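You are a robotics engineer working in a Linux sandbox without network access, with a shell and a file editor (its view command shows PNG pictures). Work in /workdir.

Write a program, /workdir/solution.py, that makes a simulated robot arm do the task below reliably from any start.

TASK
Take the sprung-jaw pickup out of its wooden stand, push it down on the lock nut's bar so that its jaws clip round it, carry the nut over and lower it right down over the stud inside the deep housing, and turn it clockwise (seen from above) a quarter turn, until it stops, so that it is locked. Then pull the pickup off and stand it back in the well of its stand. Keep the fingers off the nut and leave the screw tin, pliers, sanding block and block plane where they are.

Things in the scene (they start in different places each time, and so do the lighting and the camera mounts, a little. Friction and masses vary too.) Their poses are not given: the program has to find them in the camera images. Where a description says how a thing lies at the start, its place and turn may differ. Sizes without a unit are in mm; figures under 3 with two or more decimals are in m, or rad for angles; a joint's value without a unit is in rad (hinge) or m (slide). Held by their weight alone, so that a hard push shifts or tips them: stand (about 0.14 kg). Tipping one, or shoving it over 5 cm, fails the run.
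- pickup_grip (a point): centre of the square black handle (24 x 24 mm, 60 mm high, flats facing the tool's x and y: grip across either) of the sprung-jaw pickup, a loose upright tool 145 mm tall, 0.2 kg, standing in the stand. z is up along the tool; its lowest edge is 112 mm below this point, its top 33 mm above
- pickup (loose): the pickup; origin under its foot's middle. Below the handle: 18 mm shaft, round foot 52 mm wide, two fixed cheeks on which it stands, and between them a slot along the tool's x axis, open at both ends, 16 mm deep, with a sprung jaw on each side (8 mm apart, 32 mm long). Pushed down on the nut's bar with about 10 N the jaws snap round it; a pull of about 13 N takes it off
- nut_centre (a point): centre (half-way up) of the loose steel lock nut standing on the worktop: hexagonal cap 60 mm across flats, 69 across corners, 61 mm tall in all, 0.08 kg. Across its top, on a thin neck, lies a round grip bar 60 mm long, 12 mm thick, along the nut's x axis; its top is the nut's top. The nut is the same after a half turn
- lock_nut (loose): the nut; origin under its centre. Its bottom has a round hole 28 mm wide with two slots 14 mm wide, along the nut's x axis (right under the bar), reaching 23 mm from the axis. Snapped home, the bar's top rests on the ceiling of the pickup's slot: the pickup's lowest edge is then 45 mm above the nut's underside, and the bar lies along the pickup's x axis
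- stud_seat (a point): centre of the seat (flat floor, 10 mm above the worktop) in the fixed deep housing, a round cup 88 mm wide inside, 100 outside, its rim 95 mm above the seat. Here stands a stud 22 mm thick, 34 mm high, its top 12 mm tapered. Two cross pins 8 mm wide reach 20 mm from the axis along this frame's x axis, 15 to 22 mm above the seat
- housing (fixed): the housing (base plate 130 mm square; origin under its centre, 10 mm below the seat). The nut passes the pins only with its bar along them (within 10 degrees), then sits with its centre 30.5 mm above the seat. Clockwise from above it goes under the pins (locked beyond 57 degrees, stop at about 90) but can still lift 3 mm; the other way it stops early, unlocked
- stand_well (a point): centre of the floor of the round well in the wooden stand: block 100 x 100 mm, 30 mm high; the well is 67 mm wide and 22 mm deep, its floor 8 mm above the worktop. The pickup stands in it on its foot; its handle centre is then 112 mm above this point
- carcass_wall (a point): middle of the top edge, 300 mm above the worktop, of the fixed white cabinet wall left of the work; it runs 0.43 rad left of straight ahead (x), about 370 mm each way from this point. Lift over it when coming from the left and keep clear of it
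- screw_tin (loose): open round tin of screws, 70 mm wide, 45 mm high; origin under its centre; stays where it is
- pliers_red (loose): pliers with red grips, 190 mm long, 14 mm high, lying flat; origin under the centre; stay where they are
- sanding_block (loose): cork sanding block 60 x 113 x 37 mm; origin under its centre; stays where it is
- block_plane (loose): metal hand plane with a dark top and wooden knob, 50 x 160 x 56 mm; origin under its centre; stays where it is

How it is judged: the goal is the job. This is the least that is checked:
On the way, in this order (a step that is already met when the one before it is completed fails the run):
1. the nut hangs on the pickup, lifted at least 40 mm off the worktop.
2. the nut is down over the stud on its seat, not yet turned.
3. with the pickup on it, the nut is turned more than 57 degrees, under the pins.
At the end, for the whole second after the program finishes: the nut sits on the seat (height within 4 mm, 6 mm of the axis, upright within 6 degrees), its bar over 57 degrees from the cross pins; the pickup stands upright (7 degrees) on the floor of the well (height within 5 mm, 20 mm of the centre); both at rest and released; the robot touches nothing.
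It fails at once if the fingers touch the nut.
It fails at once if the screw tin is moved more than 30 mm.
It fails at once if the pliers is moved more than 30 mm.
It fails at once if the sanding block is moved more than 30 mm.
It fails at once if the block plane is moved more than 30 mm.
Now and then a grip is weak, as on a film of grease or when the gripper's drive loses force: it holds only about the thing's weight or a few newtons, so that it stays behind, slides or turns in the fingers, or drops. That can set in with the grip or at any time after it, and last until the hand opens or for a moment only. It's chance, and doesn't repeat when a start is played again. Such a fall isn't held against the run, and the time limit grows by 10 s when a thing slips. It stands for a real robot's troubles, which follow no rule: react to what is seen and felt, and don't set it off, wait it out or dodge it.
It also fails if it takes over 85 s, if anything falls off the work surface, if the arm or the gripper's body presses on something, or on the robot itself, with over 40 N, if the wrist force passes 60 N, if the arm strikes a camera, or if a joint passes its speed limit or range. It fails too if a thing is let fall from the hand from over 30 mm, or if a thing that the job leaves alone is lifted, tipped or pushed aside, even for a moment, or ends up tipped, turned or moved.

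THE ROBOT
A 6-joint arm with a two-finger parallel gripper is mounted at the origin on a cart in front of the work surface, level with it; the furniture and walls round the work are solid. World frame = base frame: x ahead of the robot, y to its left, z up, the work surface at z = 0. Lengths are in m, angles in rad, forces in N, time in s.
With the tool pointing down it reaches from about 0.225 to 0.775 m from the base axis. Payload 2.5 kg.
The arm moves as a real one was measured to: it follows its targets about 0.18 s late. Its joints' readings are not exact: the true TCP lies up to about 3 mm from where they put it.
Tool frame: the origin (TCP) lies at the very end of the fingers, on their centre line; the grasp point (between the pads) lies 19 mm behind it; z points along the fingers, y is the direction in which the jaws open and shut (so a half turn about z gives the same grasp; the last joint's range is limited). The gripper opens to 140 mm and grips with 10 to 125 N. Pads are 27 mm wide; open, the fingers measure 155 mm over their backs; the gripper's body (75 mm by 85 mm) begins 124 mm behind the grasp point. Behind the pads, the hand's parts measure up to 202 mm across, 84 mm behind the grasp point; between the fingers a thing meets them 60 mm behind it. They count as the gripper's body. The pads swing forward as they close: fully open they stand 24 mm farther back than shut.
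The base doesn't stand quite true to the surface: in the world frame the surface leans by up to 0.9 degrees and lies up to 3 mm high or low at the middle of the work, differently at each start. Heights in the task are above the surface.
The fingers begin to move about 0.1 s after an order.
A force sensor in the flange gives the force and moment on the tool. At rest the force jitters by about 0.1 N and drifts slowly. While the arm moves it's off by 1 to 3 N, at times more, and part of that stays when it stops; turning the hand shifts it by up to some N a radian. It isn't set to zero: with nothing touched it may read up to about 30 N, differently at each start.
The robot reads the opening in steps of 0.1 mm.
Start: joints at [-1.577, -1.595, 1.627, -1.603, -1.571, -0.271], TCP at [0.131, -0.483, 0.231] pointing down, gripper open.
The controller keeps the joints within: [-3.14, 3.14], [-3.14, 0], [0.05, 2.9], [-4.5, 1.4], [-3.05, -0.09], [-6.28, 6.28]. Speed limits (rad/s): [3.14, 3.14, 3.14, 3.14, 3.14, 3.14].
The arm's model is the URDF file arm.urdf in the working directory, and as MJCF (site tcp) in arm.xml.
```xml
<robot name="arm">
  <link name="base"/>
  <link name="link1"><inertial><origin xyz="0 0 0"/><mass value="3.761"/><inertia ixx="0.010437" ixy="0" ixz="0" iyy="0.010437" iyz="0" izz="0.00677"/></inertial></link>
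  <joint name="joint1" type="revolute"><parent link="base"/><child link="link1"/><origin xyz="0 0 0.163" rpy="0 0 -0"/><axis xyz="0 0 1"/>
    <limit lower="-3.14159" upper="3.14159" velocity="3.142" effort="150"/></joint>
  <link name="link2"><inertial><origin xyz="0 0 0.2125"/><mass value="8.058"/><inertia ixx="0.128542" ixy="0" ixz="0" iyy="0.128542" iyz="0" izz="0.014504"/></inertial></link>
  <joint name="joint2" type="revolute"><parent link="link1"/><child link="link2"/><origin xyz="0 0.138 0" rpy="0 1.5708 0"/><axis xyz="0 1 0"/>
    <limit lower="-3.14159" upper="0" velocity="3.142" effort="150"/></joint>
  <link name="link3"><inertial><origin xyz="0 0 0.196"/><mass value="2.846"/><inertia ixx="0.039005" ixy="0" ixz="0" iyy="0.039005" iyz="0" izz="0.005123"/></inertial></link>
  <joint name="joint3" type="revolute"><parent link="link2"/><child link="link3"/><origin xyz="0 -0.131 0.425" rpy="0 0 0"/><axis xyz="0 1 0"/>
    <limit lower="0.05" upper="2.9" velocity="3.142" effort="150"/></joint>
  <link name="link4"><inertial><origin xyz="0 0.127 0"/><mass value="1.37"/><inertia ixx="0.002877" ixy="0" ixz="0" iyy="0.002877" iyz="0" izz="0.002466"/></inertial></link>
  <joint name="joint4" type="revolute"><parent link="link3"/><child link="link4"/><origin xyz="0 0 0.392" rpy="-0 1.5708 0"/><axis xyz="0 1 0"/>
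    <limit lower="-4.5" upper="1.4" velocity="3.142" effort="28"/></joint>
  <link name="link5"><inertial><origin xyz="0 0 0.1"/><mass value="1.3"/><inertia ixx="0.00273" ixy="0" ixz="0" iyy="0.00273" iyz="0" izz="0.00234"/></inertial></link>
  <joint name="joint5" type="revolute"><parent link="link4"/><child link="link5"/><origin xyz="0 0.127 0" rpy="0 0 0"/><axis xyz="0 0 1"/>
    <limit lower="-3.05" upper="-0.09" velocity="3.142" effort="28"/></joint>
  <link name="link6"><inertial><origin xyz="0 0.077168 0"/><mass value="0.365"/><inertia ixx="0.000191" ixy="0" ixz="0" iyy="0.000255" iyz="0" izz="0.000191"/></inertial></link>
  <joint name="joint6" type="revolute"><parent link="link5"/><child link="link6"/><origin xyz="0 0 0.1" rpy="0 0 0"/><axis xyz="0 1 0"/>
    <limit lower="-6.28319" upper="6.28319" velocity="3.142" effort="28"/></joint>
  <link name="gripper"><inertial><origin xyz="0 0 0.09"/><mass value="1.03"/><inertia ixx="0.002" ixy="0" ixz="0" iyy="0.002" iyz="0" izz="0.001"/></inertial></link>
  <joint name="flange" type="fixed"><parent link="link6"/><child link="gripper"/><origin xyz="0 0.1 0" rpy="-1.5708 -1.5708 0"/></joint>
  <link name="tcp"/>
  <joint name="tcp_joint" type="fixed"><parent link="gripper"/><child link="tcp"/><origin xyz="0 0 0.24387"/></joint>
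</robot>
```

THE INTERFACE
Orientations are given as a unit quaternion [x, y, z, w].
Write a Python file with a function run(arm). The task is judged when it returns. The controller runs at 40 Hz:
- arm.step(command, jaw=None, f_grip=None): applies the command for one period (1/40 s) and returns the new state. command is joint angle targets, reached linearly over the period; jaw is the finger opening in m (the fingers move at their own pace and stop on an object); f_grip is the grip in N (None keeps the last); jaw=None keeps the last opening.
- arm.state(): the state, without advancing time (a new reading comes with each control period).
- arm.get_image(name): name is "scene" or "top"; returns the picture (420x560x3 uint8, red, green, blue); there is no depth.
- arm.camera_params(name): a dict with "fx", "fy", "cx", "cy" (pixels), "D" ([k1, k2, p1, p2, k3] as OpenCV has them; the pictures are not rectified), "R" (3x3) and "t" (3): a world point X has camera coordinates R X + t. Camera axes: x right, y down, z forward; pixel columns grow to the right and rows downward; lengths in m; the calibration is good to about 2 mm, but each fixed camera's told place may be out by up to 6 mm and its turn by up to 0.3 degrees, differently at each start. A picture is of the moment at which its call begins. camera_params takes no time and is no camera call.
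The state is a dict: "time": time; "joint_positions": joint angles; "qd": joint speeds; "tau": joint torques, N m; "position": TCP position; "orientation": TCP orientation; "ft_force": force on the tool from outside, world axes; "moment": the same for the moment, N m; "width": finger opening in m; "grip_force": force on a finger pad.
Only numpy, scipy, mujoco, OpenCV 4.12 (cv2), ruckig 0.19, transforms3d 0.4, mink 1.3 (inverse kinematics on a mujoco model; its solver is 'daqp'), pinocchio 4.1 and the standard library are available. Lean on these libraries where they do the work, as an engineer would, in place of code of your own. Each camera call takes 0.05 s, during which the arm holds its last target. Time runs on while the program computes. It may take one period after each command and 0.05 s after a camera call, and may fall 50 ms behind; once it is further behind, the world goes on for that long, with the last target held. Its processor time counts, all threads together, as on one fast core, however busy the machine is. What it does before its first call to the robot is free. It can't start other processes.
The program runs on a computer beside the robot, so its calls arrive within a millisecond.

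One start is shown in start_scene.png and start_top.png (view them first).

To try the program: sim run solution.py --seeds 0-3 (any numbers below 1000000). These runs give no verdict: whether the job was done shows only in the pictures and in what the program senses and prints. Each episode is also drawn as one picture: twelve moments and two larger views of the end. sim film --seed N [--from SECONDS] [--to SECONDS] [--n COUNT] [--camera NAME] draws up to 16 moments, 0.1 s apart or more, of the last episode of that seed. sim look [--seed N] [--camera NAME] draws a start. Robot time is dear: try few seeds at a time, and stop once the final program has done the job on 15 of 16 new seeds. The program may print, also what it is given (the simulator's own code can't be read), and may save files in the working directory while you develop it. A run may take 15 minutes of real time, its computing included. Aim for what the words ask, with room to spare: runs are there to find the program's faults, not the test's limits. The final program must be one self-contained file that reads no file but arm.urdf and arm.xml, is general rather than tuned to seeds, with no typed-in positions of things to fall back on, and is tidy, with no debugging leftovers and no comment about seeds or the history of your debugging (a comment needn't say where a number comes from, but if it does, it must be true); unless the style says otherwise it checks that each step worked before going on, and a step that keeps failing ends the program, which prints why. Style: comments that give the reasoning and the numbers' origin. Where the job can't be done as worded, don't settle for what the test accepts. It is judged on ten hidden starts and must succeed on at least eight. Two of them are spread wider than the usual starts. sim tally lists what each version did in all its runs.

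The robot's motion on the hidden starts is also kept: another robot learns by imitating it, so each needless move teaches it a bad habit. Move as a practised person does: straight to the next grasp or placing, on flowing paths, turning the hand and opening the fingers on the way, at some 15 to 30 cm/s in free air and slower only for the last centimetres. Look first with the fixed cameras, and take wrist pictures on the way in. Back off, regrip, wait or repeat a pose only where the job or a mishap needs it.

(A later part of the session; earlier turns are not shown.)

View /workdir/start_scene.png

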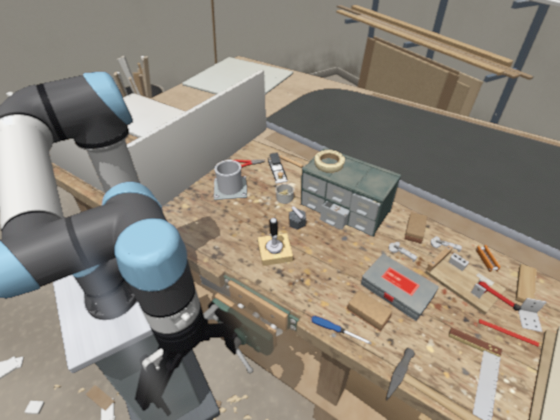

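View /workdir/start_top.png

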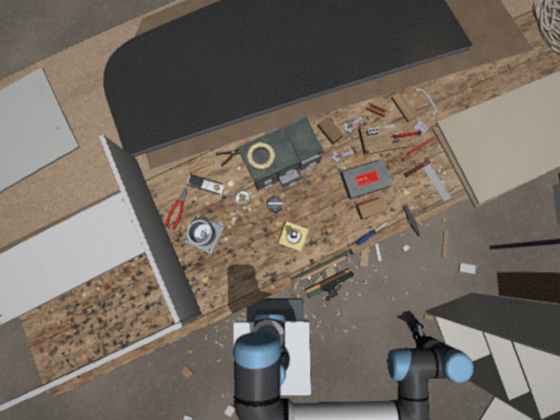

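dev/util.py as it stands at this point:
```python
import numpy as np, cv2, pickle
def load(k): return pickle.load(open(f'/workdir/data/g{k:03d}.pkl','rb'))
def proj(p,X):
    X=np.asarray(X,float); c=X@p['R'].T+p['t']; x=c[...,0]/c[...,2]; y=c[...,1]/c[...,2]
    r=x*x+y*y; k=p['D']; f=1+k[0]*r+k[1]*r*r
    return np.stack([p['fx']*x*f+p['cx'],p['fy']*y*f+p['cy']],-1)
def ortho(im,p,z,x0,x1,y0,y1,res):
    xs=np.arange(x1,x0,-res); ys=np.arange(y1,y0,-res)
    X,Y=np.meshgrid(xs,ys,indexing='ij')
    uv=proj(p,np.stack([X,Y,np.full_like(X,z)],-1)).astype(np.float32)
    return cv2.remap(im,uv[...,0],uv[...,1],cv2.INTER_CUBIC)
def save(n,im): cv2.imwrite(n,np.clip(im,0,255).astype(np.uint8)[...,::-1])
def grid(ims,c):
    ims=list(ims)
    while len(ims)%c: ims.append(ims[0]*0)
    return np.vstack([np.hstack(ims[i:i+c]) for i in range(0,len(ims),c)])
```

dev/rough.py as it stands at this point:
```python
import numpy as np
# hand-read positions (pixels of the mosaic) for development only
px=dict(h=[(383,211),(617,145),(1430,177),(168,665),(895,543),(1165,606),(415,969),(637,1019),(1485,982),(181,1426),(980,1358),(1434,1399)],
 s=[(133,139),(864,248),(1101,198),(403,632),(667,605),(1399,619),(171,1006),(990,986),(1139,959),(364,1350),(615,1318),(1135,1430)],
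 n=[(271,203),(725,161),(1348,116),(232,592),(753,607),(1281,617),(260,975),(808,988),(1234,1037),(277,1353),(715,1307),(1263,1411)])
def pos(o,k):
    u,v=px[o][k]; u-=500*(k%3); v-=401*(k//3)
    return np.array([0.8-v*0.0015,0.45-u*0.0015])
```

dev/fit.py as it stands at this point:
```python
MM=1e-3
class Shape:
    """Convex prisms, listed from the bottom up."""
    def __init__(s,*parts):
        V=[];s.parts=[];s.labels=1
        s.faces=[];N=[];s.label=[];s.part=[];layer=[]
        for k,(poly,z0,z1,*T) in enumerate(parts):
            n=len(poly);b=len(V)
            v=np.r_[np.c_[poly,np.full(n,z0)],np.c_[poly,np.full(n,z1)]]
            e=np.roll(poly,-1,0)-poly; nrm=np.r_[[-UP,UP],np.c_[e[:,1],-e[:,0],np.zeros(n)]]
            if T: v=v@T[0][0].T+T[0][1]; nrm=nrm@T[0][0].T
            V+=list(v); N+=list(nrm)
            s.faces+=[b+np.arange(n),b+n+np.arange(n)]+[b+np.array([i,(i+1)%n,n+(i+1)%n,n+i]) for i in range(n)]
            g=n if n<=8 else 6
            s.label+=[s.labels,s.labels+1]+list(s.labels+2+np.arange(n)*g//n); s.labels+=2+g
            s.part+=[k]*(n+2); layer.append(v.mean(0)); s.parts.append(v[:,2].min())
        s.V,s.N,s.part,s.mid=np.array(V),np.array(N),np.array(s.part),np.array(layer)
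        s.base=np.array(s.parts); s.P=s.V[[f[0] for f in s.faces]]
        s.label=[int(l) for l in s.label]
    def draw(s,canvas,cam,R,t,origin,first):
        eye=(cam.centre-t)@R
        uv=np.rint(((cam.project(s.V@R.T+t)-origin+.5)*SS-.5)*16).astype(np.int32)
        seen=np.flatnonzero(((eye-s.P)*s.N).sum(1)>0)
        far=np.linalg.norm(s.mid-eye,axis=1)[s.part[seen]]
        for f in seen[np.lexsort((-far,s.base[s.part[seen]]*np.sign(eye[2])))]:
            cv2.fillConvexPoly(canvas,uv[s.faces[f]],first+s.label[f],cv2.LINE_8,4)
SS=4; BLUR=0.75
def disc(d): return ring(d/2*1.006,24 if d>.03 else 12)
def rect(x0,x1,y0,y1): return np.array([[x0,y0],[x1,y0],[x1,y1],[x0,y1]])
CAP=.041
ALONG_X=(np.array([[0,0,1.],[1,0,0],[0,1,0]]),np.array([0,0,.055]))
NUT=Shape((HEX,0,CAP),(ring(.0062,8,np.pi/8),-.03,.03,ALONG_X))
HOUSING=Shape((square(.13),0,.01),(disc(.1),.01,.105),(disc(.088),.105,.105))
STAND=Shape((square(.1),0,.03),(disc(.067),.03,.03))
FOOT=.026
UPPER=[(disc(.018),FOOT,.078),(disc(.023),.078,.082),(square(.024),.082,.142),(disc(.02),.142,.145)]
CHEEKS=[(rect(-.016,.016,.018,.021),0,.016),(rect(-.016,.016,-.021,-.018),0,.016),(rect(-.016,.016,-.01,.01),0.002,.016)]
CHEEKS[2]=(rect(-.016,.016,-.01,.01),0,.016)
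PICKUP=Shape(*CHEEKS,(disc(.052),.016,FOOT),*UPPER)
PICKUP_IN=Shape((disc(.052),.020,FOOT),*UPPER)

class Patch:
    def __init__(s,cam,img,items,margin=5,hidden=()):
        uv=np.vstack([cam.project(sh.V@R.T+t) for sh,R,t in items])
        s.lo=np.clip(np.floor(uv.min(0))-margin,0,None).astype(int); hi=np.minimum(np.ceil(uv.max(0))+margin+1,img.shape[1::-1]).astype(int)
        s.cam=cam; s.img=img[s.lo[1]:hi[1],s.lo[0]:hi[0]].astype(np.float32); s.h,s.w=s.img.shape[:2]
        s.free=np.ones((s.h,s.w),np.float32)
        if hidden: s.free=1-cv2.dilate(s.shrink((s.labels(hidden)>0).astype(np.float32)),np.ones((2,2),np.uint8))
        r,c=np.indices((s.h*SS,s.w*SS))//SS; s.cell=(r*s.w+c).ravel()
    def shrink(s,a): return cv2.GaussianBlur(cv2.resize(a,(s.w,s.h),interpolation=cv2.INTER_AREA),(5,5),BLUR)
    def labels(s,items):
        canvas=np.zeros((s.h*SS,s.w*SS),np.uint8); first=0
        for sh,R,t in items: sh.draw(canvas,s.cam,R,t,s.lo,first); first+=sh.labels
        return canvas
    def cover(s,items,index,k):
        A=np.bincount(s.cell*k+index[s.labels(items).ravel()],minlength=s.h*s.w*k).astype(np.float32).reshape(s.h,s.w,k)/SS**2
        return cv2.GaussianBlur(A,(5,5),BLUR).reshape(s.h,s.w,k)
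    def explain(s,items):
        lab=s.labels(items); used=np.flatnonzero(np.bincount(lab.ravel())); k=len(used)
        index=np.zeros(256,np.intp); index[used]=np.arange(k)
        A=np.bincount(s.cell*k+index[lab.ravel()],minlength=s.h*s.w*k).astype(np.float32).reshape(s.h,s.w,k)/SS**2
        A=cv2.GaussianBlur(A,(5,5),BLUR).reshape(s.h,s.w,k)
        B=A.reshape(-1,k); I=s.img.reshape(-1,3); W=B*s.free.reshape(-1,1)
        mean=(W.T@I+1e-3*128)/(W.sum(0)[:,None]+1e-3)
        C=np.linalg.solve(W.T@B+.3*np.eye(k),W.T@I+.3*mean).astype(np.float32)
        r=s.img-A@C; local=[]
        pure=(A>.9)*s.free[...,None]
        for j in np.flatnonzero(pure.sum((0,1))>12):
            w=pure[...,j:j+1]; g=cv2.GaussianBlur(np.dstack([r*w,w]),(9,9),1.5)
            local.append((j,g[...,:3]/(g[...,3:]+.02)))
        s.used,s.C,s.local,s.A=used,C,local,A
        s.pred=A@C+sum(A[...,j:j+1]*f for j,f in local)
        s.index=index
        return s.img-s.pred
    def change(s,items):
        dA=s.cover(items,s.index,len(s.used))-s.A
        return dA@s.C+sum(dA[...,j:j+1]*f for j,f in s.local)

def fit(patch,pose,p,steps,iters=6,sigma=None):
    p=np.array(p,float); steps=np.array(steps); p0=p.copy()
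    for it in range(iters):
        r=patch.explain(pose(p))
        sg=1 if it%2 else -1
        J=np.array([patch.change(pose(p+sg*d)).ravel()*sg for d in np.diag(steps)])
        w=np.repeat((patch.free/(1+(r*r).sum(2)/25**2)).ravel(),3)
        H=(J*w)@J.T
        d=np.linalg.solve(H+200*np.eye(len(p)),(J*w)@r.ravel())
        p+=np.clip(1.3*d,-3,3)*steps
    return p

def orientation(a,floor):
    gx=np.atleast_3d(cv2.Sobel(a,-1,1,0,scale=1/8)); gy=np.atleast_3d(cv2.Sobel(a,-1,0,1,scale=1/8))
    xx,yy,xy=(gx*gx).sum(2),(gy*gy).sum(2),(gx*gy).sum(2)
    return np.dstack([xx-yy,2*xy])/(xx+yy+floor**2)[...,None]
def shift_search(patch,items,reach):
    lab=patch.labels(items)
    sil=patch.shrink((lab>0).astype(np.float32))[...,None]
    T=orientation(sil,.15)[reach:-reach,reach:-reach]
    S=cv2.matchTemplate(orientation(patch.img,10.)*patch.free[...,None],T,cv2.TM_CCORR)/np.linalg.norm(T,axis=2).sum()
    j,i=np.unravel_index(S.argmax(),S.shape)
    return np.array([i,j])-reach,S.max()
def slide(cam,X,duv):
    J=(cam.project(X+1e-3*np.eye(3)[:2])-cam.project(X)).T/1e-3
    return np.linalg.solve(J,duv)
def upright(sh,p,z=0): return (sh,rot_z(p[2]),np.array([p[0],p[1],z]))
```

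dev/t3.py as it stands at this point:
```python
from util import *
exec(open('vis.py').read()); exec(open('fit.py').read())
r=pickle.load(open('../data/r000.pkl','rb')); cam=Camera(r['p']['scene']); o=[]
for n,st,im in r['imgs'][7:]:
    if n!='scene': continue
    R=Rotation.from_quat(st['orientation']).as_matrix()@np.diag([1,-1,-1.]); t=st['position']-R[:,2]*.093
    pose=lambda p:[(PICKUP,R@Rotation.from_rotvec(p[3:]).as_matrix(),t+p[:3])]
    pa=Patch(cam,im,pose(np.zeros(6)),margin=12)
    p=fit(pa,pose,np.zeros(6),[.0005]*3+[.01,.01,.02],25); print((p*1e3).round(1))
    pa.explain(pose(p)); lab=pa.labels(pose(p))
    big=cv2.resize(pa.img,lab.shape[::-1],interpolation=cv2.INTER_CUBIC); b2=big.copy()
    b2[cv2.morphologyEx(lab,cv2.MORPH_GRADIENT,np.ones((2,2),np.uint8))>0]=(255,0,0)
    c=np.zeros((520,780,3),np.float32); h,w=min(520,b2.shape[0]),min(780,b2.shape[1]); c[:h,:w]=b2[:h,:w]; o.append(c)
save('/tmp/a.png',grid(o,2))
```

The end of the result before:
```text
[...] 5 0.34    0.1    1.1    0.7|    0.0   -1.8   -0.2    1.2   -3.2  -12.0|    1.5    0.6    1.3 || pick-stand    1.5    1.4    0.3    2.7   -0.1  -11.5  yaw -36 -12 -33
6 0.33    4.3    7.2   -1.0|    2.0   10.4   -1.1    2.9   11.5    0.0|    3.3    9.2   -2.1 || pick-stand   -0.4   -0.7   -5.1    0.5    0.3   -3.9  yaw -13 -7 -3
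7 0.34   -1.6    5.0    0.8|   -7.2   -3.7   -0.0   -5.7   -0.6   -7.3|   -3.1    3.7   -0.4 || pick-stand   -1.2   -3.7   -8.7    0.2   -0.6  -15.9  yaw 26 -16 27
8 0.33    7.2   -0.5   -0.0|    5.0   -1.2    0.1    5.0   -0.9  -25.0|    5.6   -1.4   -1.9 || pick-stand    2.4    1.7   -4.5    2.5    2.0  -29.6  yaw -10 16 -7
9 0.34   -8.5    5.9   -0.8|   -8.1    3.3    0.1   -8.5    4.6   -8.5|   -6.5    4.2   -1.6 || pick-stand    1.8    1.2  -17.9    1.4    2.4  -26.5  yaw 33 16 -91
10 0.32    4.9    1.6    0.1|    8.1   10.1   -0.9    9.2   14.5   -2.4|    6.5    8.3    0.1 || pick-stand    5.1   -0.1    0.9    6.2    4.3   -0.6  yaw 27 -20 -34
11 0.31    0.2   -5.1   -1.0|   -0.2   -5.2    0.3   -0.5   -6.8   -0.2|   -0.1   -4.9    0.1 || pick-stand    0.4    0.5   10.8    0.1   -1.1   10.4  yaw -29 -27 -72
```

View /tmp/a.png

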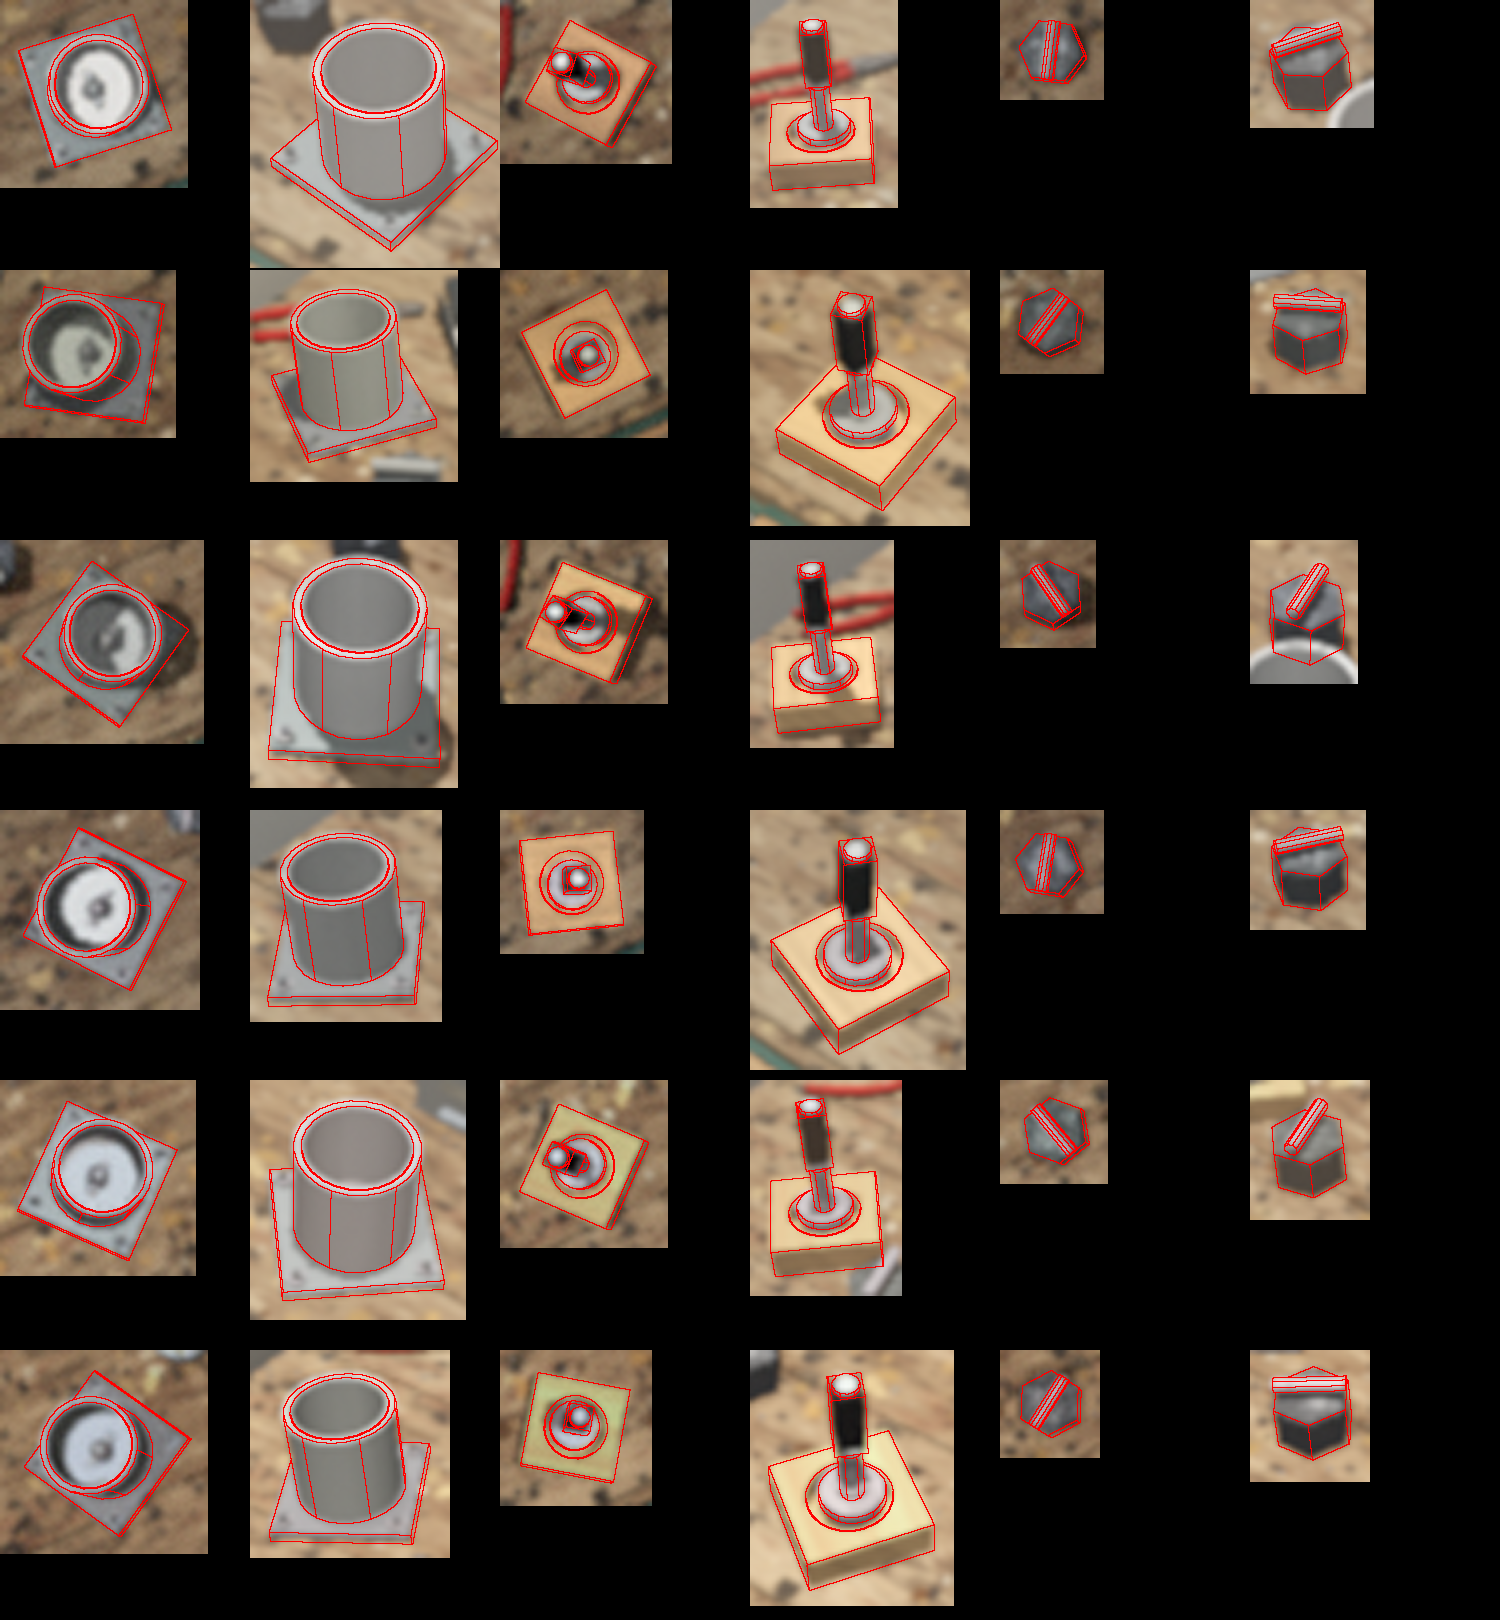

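```bash
cd /workdir/dev; python3 - <<'E'
s=open('fit.py').read()
s=s.replace("cv2.GaussianBlur(A,(5,5),BLUR)","cv2.sepFilter2D(A,-1,PSF,PSF)")
s=s.replace("SS=4; BLUR=0.75","SS=4; BLUR=0.75; PSF=cv2.getGaussianKernel(7,BLUR)")
open('fit.py','w').write(s)
s=open('t4.py').read()
s+="pickle.dump(ALL,open('/tmp/all.pkl','wb'))\n"
open('t4.py','w').write(s)
E
export OPENBLAS_NUM_THREADS=1; python3 t4.py >/dev/null; cat > t5.py <<'E'
from util import *
exec(open('vis.py').read()); exec(open('fit.py').read())
ALL=pickle.load(open('/tmp/all.pkl','rb')); D=[load(k) for k in range(12)]
CI=[({c:Camera(d[c+'_p']) for c in('top','scene')},{c:np.mean(d[c],0).astype(np.float32) for c in('top','scene')}) for d in D]
G=dict(blur=.75,sharp=0.,plate=.006,cap=.041,hexr=.0346,bar=.0062,barl=.03,foot=.026,fd=.052,capd=.02,hw=.024,collar=.023,ch=.078,od=.1,idd=.088,pw=.13,sw=.1,sh=.03,shaft=.018,h0=.082)
def cost(name,cs=('top','scene'),**kw):
    global PSF
    g=dict(G,**kw); PSF=cv2.getGaussianKernel(7,g['blur'])*(1+g['sharp'])-g['sharp']*cv2.getGaussianKernel(7,1.5)
    if name=='nut': sh=Shape((ring(g['hexr'],6,np.pi/6),0,g['cap']),(ring(g['bar'],8,np.pi/8),-g['barl'],g['barl'],ALONG_X)); pose=lambda p:[upright(sh,p)]; st=[.001,.001,.04]
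    if name=='housing': sh=Shape((square(g['pw']),0,g['plate']),(disc(g['od']),g['plate'],.105),(disc(g['idd']),.105,.105)); pose=lambda p:[upright(sh,p)]; st=[.001,.001,.02]
    if name=='stand':
        s1=Shape((square(g['sw']),0,g['sh']),(disc(.067),g['sh'],g['sh'])); sh=Shape((disc(g['fd']),.02,g['foot']),(disc(g['shaft']),g['foot'],g['ch']),(disc(g['collar']),g['ch'],g['h0']),(square(g['hw']),g['h0'],.142),(disc(g['capd']),.142,.145))
        pose=lambda p:[upright(s1,p),upright(sh,p[3:],.008)]; st=[.001,.001,.02,.001,.001,.08]
    tot=[]
    for k,(cams,imgs) in enumerate(CI):
        for c in cs:
            p=ALL[k][name,c]; key=(k,c,name)
            if key not in PA: PA[key]=Patch(cams[c],imgs[c],pose(p),margin=3)
            pa=PA[key]; p=fit(pa,pose,p,st,4); r=pa.explain(pose(p)); tot.append(np.log1p((r*r).sum(2)/25**2).sum())
    return np.mean(tot)
PA={}
def scan(name,key,vals,cs=('top','scene')):
    c=[cost(name,cs,**{key:v}) for v in vals]; print(name,key,cs,' '.join(f'{v:g}:{x:.1f}' for v,x in zip(vals,c)),flush=True); G[key]=vals[int(np.argmin(c))]
for c in('top','scene'):
    G['sharp']=0
    for _ in range(2):
        scan('stand','blur',[.5,.6,.7,.8,.9,1.,1.1],(c,)); scan('stand','sharp',[0,.3,.6,1,1.5,2],(c,))
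scan('housing','plate',[.003,.004,.005,.006,.008,.01]); scan('housing','od',[.098,.099,.1,.101,.102]); scan('housing','idd',[.085,.086,.087,.088,.089]);scan('housing','pw',[.128,.129,.13,.131])
scan('nut','cap',[.036,.038,.04,.042,.044]); scan('nut','hexr',[.033,.034,.0346,.0355]); scan('nut','bar',[.005,.0055,.006,.0065]); scan('nut','barl',[.029,.03,.031])
for k,v in dict(sw=[.098,.099,.1,.101],sh=[.029,.03,.031],foot=[.023,.024,.025,.026,.027],fd=[.049,.05,.051,.052,.053],capd=[.016,.018,.02,.022],hw=[.022,.023,.024,.025],collar=[.02,.022,.024,.026],ch=[.074,.076,.078,.08],shaft=[.016,.017,.018,.019],h0=[.08,.082,.084]).items(): scan('stand',k,v)
E
python3 t5.py
```

```text
stand blur ('top',) 0.5:356.6 0.6:351.6 0.7:352.6 0.8:368.4 0.9:382.2 1:416.5 1.1:448.1
stand sharp ('top',) 0:351.6 0.3:332.5 0.6:325.2 1:336.8 1.5:366.6 2:410.5
stand blur ('top',) 0.5:354.4 0.6:325.2 0.7:316.8 0.8:327.4 0.9:337.4 1:356.6 1.1:383.5
stand sharp ('top',) 0:352.6 0.3:335.6 0.6:316.8 1:313.3 1.5:325.8 2:352.8
stand blur ('scene',) 0.5:595.6 0.6:598.3 0.7:604.9 0.8:616.3 0.9:637.7 1:668.7 1.1:699.1
stand sharp ('scene',) 0:595.6 0.3:605.9 0.6:646.6 1:708.1 1.5:795.1 2:910.1
stand blur ('scene',) 0.5:595.6 0.6:598.3 0.7:604.9 0.8:616.3 0.9:637.7 1:668.7 1.1:699.1
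stand sharp ('scene',) 0:595.6 0.3:605.9 0.6:646.6 1:708.1 1.5:795.1 2:910.1
housing plate ('top', 'scene') 0.003:585.7 0.004:580.2 0.005:574.4 0.006:570.5 0.008:567.1 0.01:569.6
housing od ('top', 'scene') 0.098:591.5 0.099:577.0 0.1:567.1 0.101:561.0 0.102:558.3
housing idd ('top', 'scene') 0.085:520.3 0.086:531.6 0.087:543.2 0.088:558.3 0.089:576.9
housing pw ('top', 'scene') 0.128:519.3 0.129:519.3 0.13:520.3 0.131:525.7
nut cap ('top', 'scene') 0.036:156.8 0.038:153.0 0.04:152.1 0.042:153.0 0.044:156.6
nut hexr ('top', 'scene') 0.033:153.2 0.034:152.1 0.0346:152.1 0.0355:155.8
nut bar ('top', 'scene') 0.005:155.9 0.0055:154.6 0.006:152.0 0.0065:151.6
nut barl ('top', 'scene') 0.029:151.6 0.03:151.6 0.031:152.8
stand sw ('top', 'scene') 0.098:492.6 0.099:481.9 0.1:476.1 0.101:474.9
stand sh ('top', 'scene') 0.029:473.5 0.03:474.9 0.031:476.9
stand foot ('top', 'scene') 0.023:476.5 0.024:474.5 0.025:472.9 0.026:473.5 0.027:476.2
stand fd ('top', 'scene') 0.049:477.9 0.05:476.6 0.051:474.2 0.052:472.9 0.053:475.6
stand capd ('top', 'scene') 0.016:469.9 0.018:470.7 0.02:472.9 0.022:480.5
stand hw ('top', 'scene') 0.022:455.2 0.023:460.6 0.024:469.9 0.025:479.3
stand collar ('top', 'scene') 0.02:455.2 0.022:454.5 0.024:455.7 0.026:455.6
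stand ch ('top', 'scene') 0.074:455.1 0.076:455.0 0.078:454.5 0.08:456.0
stand shaft ('top', 'scene') 0.016:457.3 0.017:457.3 0.018:454.5 0.019:456.4
stand h0 ('top', 'scene') 0.08:458.8 0.082:454.5 0.084:452.1
```

```bash
cd /workdir/dev; export OPENBLAS_NUM_THREADS=1; python3 - <<'E'
s=open('t5.py').read()
s=s.replace("c:np.mean(d[c],0).astype(np.float32)","c:((np.mean(d[c],0)/255)**2.2*255).astype(np.float32)")
s=s[:s.index("for c in('top','scene'):\n    G['sharp']")]+'''
for c in('top','scene'):
    G['sharp']=0;G['blur']=.7;G['plate']=.008
    for _ in range(2):
        scan('stand','sharp',[0,.3,.6,1,1.5],(c,));scan('stand','blur',[.5,.6,.7,.8,.9],(c,))
    scan('housing','plate',[.005,.006,.008,.01],(c,)); scan('housing','od',[.098,.099,.1,.101,.102],(c,)); scan('housing','idd',[.085,.086,.087,.088,.089],(c,))
    scan('nut','cap',[.036,.038,.04,.042,.044],(c,)); scan('nut','bar',[.005,.0055,.006,.0065],(c,))
    for k,v in dict(foot=[.023,.024,.025,.026,.027],fd=[.049,.05,.051,.052,.053],capd=[.016,.018,.02,.022],hw=[.022,.023,.024,.025]).items(): scan('stand',k,v,(c,))
'''
open('t6.py','w').write(s)
E
python3 t6.py; python3 -c "
from util import *; from rough import *
o=[]
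for k in (1,3,5,9):
  d=load(k)
  for cam,z in (('top',.14),('scene',.13)):
    im=np.mean(d[cam],0); u,v=proj(d[cam+'_p'],[*pos('s',k),z]).round().astype(int)
    o.append(cv2.resize(255*(im[v-15:v+15,u-12:u+12]/255)**.6,None,fx=15,fy=15,interpolation=cv2.INTER_NEAREST))
save('/tmp/a.png',grid(o,4))"
```

View /tmp/a.png

```text
stand sharp ('top',) 0:308.1 0.3:287.5 0.6:271.3 1:270.5 1.5:287.1
stand blur ('top',) 0.5:347.2 0.6:299.1 0.7:270.5 0.8:261.5 0.9:269.9
stand sharp ('top',) 0:315.9 0.3:292.7 0.6:276.9 1:261.5 1.5:262.5
stand blur ('top',) 0.5:347.2 0.6:299.1 0.7:270.5 0.8:261.5 0.9:269.9
housing plate ('top',) 0.005:471.5 0.006:472.2 0.008:471.0 0.01:472.6
housing od ('top',) 0.098:491.6 0.099:483.3 0.1:471.0 0.101:466.9 0.102:464.8
housing idd ('top',) 0.085:461.8 0.086:457.3 0.087:460.5 0.088:464.8 0.089:479.8
nut cap ('top',) 0.036:70.5 0.038:70.0 0.04:70.0 0.042:69.6 0.044:69.3
nut bar ('top',) 0.005:69.2 0.0055:69.3 0.006:69.2 0.0065:69.4
stand foot ('top',) 0.023:261.5 0.024:262.2 0.025:262.7 0.026:261.5 0.027:263.3
stand fd ('top',) 0.049:257.1 0.05:256.3 0.051:259.0 0.052:261.5 0.053:264.0
stand capd ('top',) 0.016:243.4 0.018:249.6 0.02:256.3 0.022:266.8
stand hw ('top',) 0.022:240.9 0.023:240.0 0.024:243.4 0.025:247.7
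stand sharp ('scene',) 0:676.7 0.3:652.2 0.6:643.7 1:669.5 1.5:730.9
stand blur ('scene',) 0.5:756.7 0.6:678.3 0.7:643.7 0.8:637.7 0.9:646.7
stand sharp ('scene',) 0:699.1 0.3:654.4 0.6:637.7 1:638.3 1.5:667.0
stand blur ('scene',) 0.5:756.7 0.6:678.3 0.7:643.7 0.8:637.7 0.9:646.7
housing plate ('scene',) 0.005:610.9 0.006:601.8 0.008:592.5 0.01:592.2
housing od ('scene',) 0.098:668.6 0.099:634.1 0.1:609.6 0.101:593.1 0.102:592.2
housing idd ('scene',) 0.085:589.0 0.086:592.2 0.087:610.2 0.088:635.0 0.089:664.2
nut cap ('scene',) 0.036:204.4 0.038:196.1 0.04:188.8 0.042:184.7 0.044:187.4
nut bar ('scene',) 0.005:188.3 0.0055:185.5 0.006:184.7 0.0065:182.8
stand foot ('scene',) 0.023:637.7 0.024:637.9 0.025:632.5 0.026:632.1 0.027:636.3
stand fd ('scene',) 0.049:639.0 0.05:632.1 0.051:633.6 0.052:633.5 0.053:637.2
stand capd ('scene',) 0.016:632.1 0.018:640.7 0.02:646.8 0.022:653.0
stand hw ('scene',) 0.022:631.4 0.023:632.1 0.024:639.7 0.025:651.5
```

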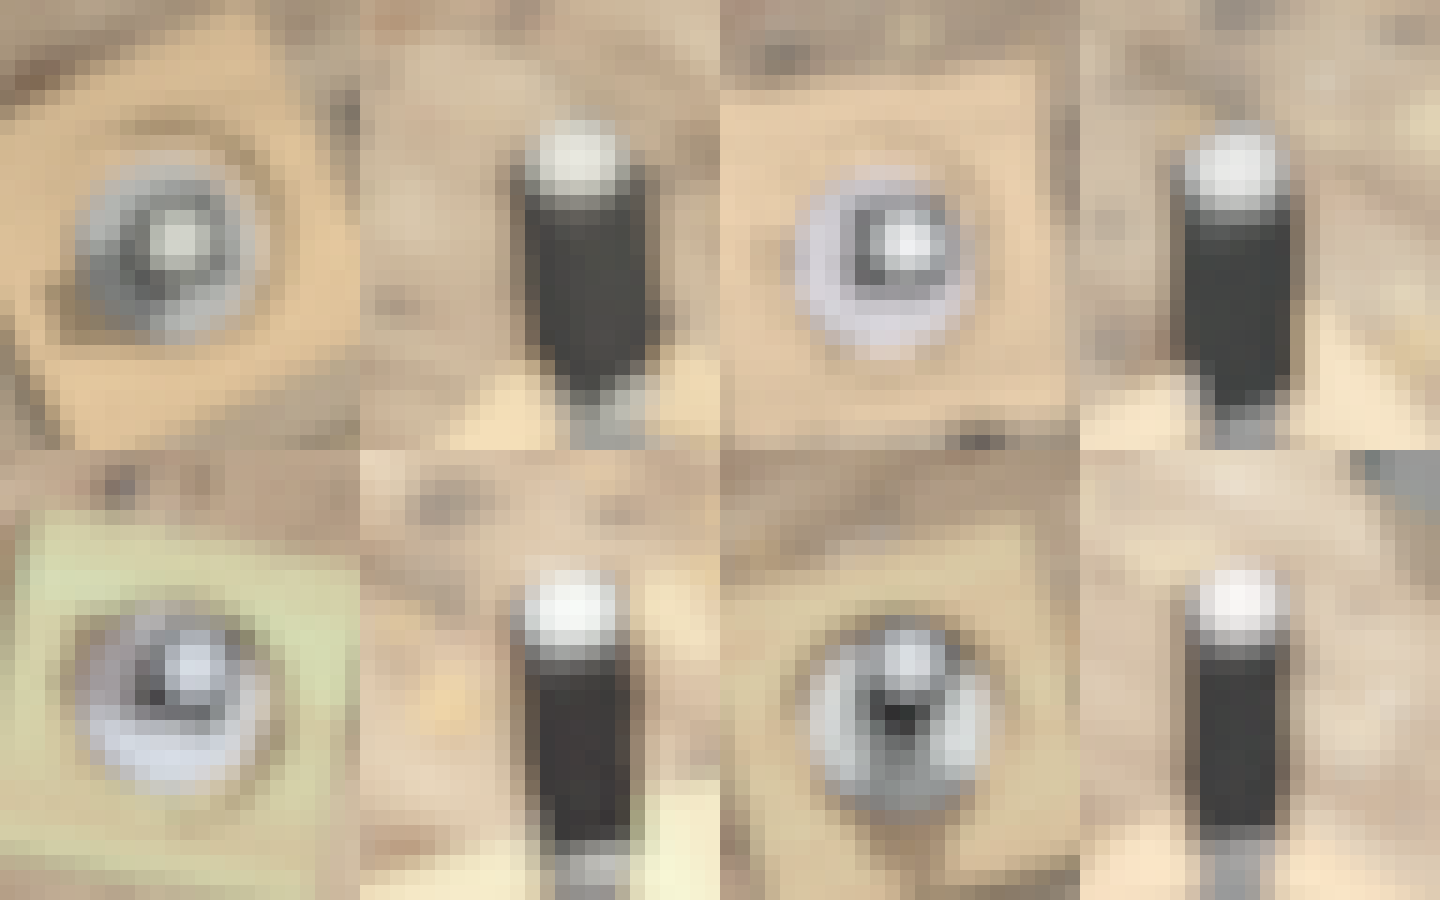

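```bash
cd /workdir/dev; export OPENBLAS_NUM_THREADS=1; cat > t7.py <<'E'
from util import *
exec(open('vis.py').read()); exec(open('fit.py').read())
ALL=pickle.load(open('/tmp/all.pkl','rb')); D=[load(k) for k in range(12)]
CI=[({c:Camera(d[c+'_p']) for c in('top','scene')},{c:((np.mean(d[c][:3],0)/255)**2.2*255).astype(np.float32) for c in('top','scene')}) for d in D]
PSF=cv2.getGaussianKernel(7,.8)*1.8-.8*cv2.getGaussianKernel(7,1.5)
sh=Shape((disc(.051),.02,.026),(disc(.018),.026,.078),(disc(.022),.078,.082),(square(.023),.082,.142),(disc(.016),.142,.145))
lab=np.array(sh.label); lab[sh.part==3]=lab[sh.part==3][0]; sh.label=[int(l) for l in lab]
for k,(cams,imgs) in enumerate(CI):
    tot=0
    for c in cams:
        p=ALL[k]['stand',c]; cs=[]
        for a in np.radians(np.arange(-45,45,7.5)):
            pose=lambda q:[upright(STAND,p),(sh,Rotation.from_rotvec([q[2],q[3],0]).as_matrix()@rot_z(p[2]+a),np.r_[q[:2],.008])]
            q=np.r_[p[3:5],0,0]
            if not cs: pa=Patch(cams[c],imgs[c],pose(q),margin=3)
            q=fit(pa,pose,q,[.001,.001,.01,.01],5); r=pa.explain(pose(q)); cs.append(np.log1p((r*r).sum(2)/25**2).sum())
        cs=np.array(cs); tot=tot+cs
        print(k,c[:3],np.round(cs-cs.min()).astype(int),-45+7.5*cs.argmin())
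    print('   rel',-45+7.5*tot.argmin(),'stand',round(p[2]*57.3))
E
python3 t7.py
```

```text
0 top [21 26 32 41 40 45 35 24 14  3  0 11] 30.0
0 sce [19 22 25 19 16 16 38 22  4  0 13 17] 22.5
   rel 22.5 stand -27
1 top [21 10  5  3  0  0  6 17 20 20 26 23] -15.0
1 sce [79 32  4  0 15 25 31 28 29 27 52 78] -22.5
   rel -22.5 stand 26
2 top [25 34 26 18 10  0  5 13 23 34 27 27] -7.5
2 sce [ 8 11 13 10  6  1  0  4  2 11 14 17] 0.0
   rel -7.5 stand -21
3 top [49 42 32 20 11  1  0 12 26 37 43 47] 0.0
3 sce [ 0 21 51  9 21 32 51 51 54 68 58 38] -45.0
   rel -22.5 stand 5
4 top [39 38 33 28 20  3  0  1 10 26 31 35] 0.0
4 sce [29 40 37 36 16  7  0  1  1 22 28 39] 0.0
   rel 0.0 stand -24
5 top [33 29 19 11  7  0  0 10 18 27 31 28] 0.0
5 sce [ 62  42  25   0  18  16  25  59  49  86  86 102] -22.5
   rel -22.5 stand -12
6 top [ 5  2  1  0 17 11 13 11 16 15 13  8] -22.5
6 sce [ 9  1  0  5 42 46 17  0 13 15 14 10] -30.0
   rel -30.0 stand -8
7 top [10  3  0  6 11 13 11 14 15  7  9 13] -30.0
7 sce [ 70  63  25   0  16  65  80 101 121 128 127 121] -22.5
   rel -22.5 stand -16
8 top [38  9  5  0  3 23 30 31 34 42 42 40] -22.5
8 sce [11 14  0  4 16 19 23 24 23 16  5  7] -30.0
   rel -22.5 stand 16
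9 top [ 7  0  8  7 14 19 38 44 44 40 31 11] -37.5
9 sce [ 0  9 23 48 65 92 87 71 65 36 13  7] -45.0
   rel -45.0 stand 16
10 top [20 19 24 27 32 24  7  2  0  6 19 19] 15.0
10 sce [65 65 55 48 19 15  0 17 32 50 61 68] 0.0
   rel 0.0 stand -21
11 top [25 41 32 32 32 26 16  4  0  1 13 21] 15.0
11 sce [23 21 21 20 17 12  6  0  4  7 18 22] 7.5
   rel 7.5 stand -27
```

```bash
cd /workdir/dev; export OPENBLAS_NUM_THREADS=1; cat > t8.py <<'E'
from util import *
import sys
exec(open('vis.py').read()); exec(open('fit.py').read())
ALL=pickle.load(open('/tmp/all.pkl','rb')); D=[load(k) for k in range(12)]
GAM=float(sys.argv[1])
CI=[({c:Camera(d[c+'_p']) for c in('top','scene')},{c:((np.mean(d[c][:3],0)/255)**GAM*255).astype(np.float32) for c in('top','scene')}) for d in D]
PSF=cv2.getGaussianKernel(7,.8)*1.8-.8*cv2.getGaussianKernel(7,1.5)
for w,ch in ((.023,.0001),(.023,.0015),(.023,.003),(.024,.003),(.023,.0045)):
  h=w/2; poly=np.vstack([turned(np.array([[h,h-ch],[h-ch,h]]),a) for a in np.arange(4)*np.pi/2])
  sh=Shape((disc(.051),.02,.026),(disc(.018),.026,.078),(disc(.022),.078,.082),(poly,.082,.142),(disc(.016),.142,.145))
  lab=np.array(sh.label); lab[sh.part==3]=lab[sh.part==3][0]; sh.label=[int(l) for l in lab]
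  T=0;out=[]
  for k,(cams,imgs) in enumerate(CI):
    tot=0;b=[]
    for c in cams:
        p=ALL[k]['stand',c]; cs=[]
        for a in np.radians(np.arange(-45,45,7.5)):
            pose=lambda q:[upright(STAND,p),(sh,Rotation.from_rotvec([q[2],q[3],0]).as_matrix()@rot_z(a),np.r_[q[:2],.008])]
            if not cs: q=np.r_[p[3:5],0,0]; pa=Patch(cams[c],imgs[c],pose(q),margin=3)
            q=fit(pa,pose,q,[.001,.001,.01,.01],4 if cs else 10); r=pa.explain(pose(q)); cs.append(np.log1p((r*r).sum(2)/25**2).sum())
        cs=np.array(cs); tot=tot+cs; b.append(-45+7.5*cs.argmin())
    T+=tot.min(); out.append(f'{b[0]:.0f}/{b[1]:.0f}/{-45+7.5*tot.argmin():.0f}')
  print(GAM,w,ch,round(T),*out,flush=True)
E
python3 t8.py 2.2 & python3 t8.py 1.8; wait
python3 -c "
from util import *
r=pickle.load(open('../data/r000.pkl','rb')); o=[]
from scipy.spatial.transform import Rotation as Ro
for n,st,im in r['imgs'][8:]:
    X=st['position']+Ro.from_quat(st['orientation']).apply([0,0,-.01]); p=r['p'][n]; u,v=proj(p,X); s=5
    o.append(cv2.warpAffine(255*(im/255)**.45,np.array([[1/s,0,u-250/s],[0,1/s,v-250/s]]),(500,500),flags=cv2.INTER_LANCZOS4|cv2.WARP_INVERSE_MAP))
save('/tmp/a.png',grid(o,3))"
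```

View /tmp/a.png

```text
2.2 0.023 0.0001 10548 0/-8/0 30/0/8 -45/-8/-30 0/-15/-15 -30/-15/-30 -15/-22/-22 -38/-38/-38 -45/-38/-38 -8/-15/-8 -22/-30/-30 -8/-15/-15 -15/-22/-15
1.8 0.023 0.0001 11067 0/-8/0 22/0/8 -22/-22/-22 0/-15/-15 -22/-22/-22 -15/-30/-22 -45/0/-38 -45/-38/-38 0/-15/-8 -15/-30/-30 -8/-22/-15 -15/-22/-15
2.2 0.023 0.0015 10469 8/0/0 22/8/8 -22/-30/-22 0/-45/-8 -22/-15/-22 -15/-22/-22 -45/-45/-45 -38/-38/-38 -8/-15/-8 -22/-30/-30 -8/-15/-15 -15/-22/-15
1.8 0.023 0.0015 10980 -8/-8/-8 22/15/15 -22/-22/-22 0/-45/-8 -22/-22/-22 -15/-22/-22 -38/-45/-45 -38/-38/-38 0/-15/0 -8/-30/-30 -8/-15/-15 -15/-22/-15
2.2 0.023 0.003 10428 0/8/0 22/15/15 -30/-30/-30 0/-8/-8 -30/-15/-22 -15/-45/-22 -38/38/38 -38/-38/-38 -8/-8/-8 -30/-30/-30 -8/-15/-15 -15/-22/-15
1.8 0.023 0.003 10887 0/0/0 22/15/15 -22/-22/-22 0/-8/-8 -30/-15/-22 -15/-45/-15 -45/38/-45 -38/-38/-38 -8/-15/-8 -22/-30/-22 -8/-15/-15 -15/-22/-15
2.2 0.024 0.003 10567 -8/0/-8 30/8/15 -30/-8/-30 0/-15/-8 -30/-22/-22 -15/-30/-15 -45/38/38 -38/-38/-38 -8/-15/-8 -22/-45/-22 -8/-22/-15 -8/-22/-15
1.8 0.024 0.003 11110 0/-8/0 30/0/8 -22/-22/-22 0/-38/-8 -30/-22/-22 -15/-30/-22 -45/0/-45 -38/-38/-38 8/-15/8 -15/-38/-30 -8/-22/-15 -8/-22/-15
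1.8 0.023 0.0045 10881 -8/8/8 30/8/30 -22/-8/-22 0/8/0 -22/-38/-38 -15/-45/-45 -38/38/38 -45/-38/-38 -8/0/0 -30/-30/-30 -15/-15/-15 -8/-22/-22
2.2 0.023 0.0045 10454 0/8/0 30/8/8 -30/-30/-30 -8/8/8 -30/-8/-30 -22/-45/-22 -45/38/38 -22/-38/-38 -8/0/-8 -22/-15/-22 -8/-15/-15 -8/-22/-15
```

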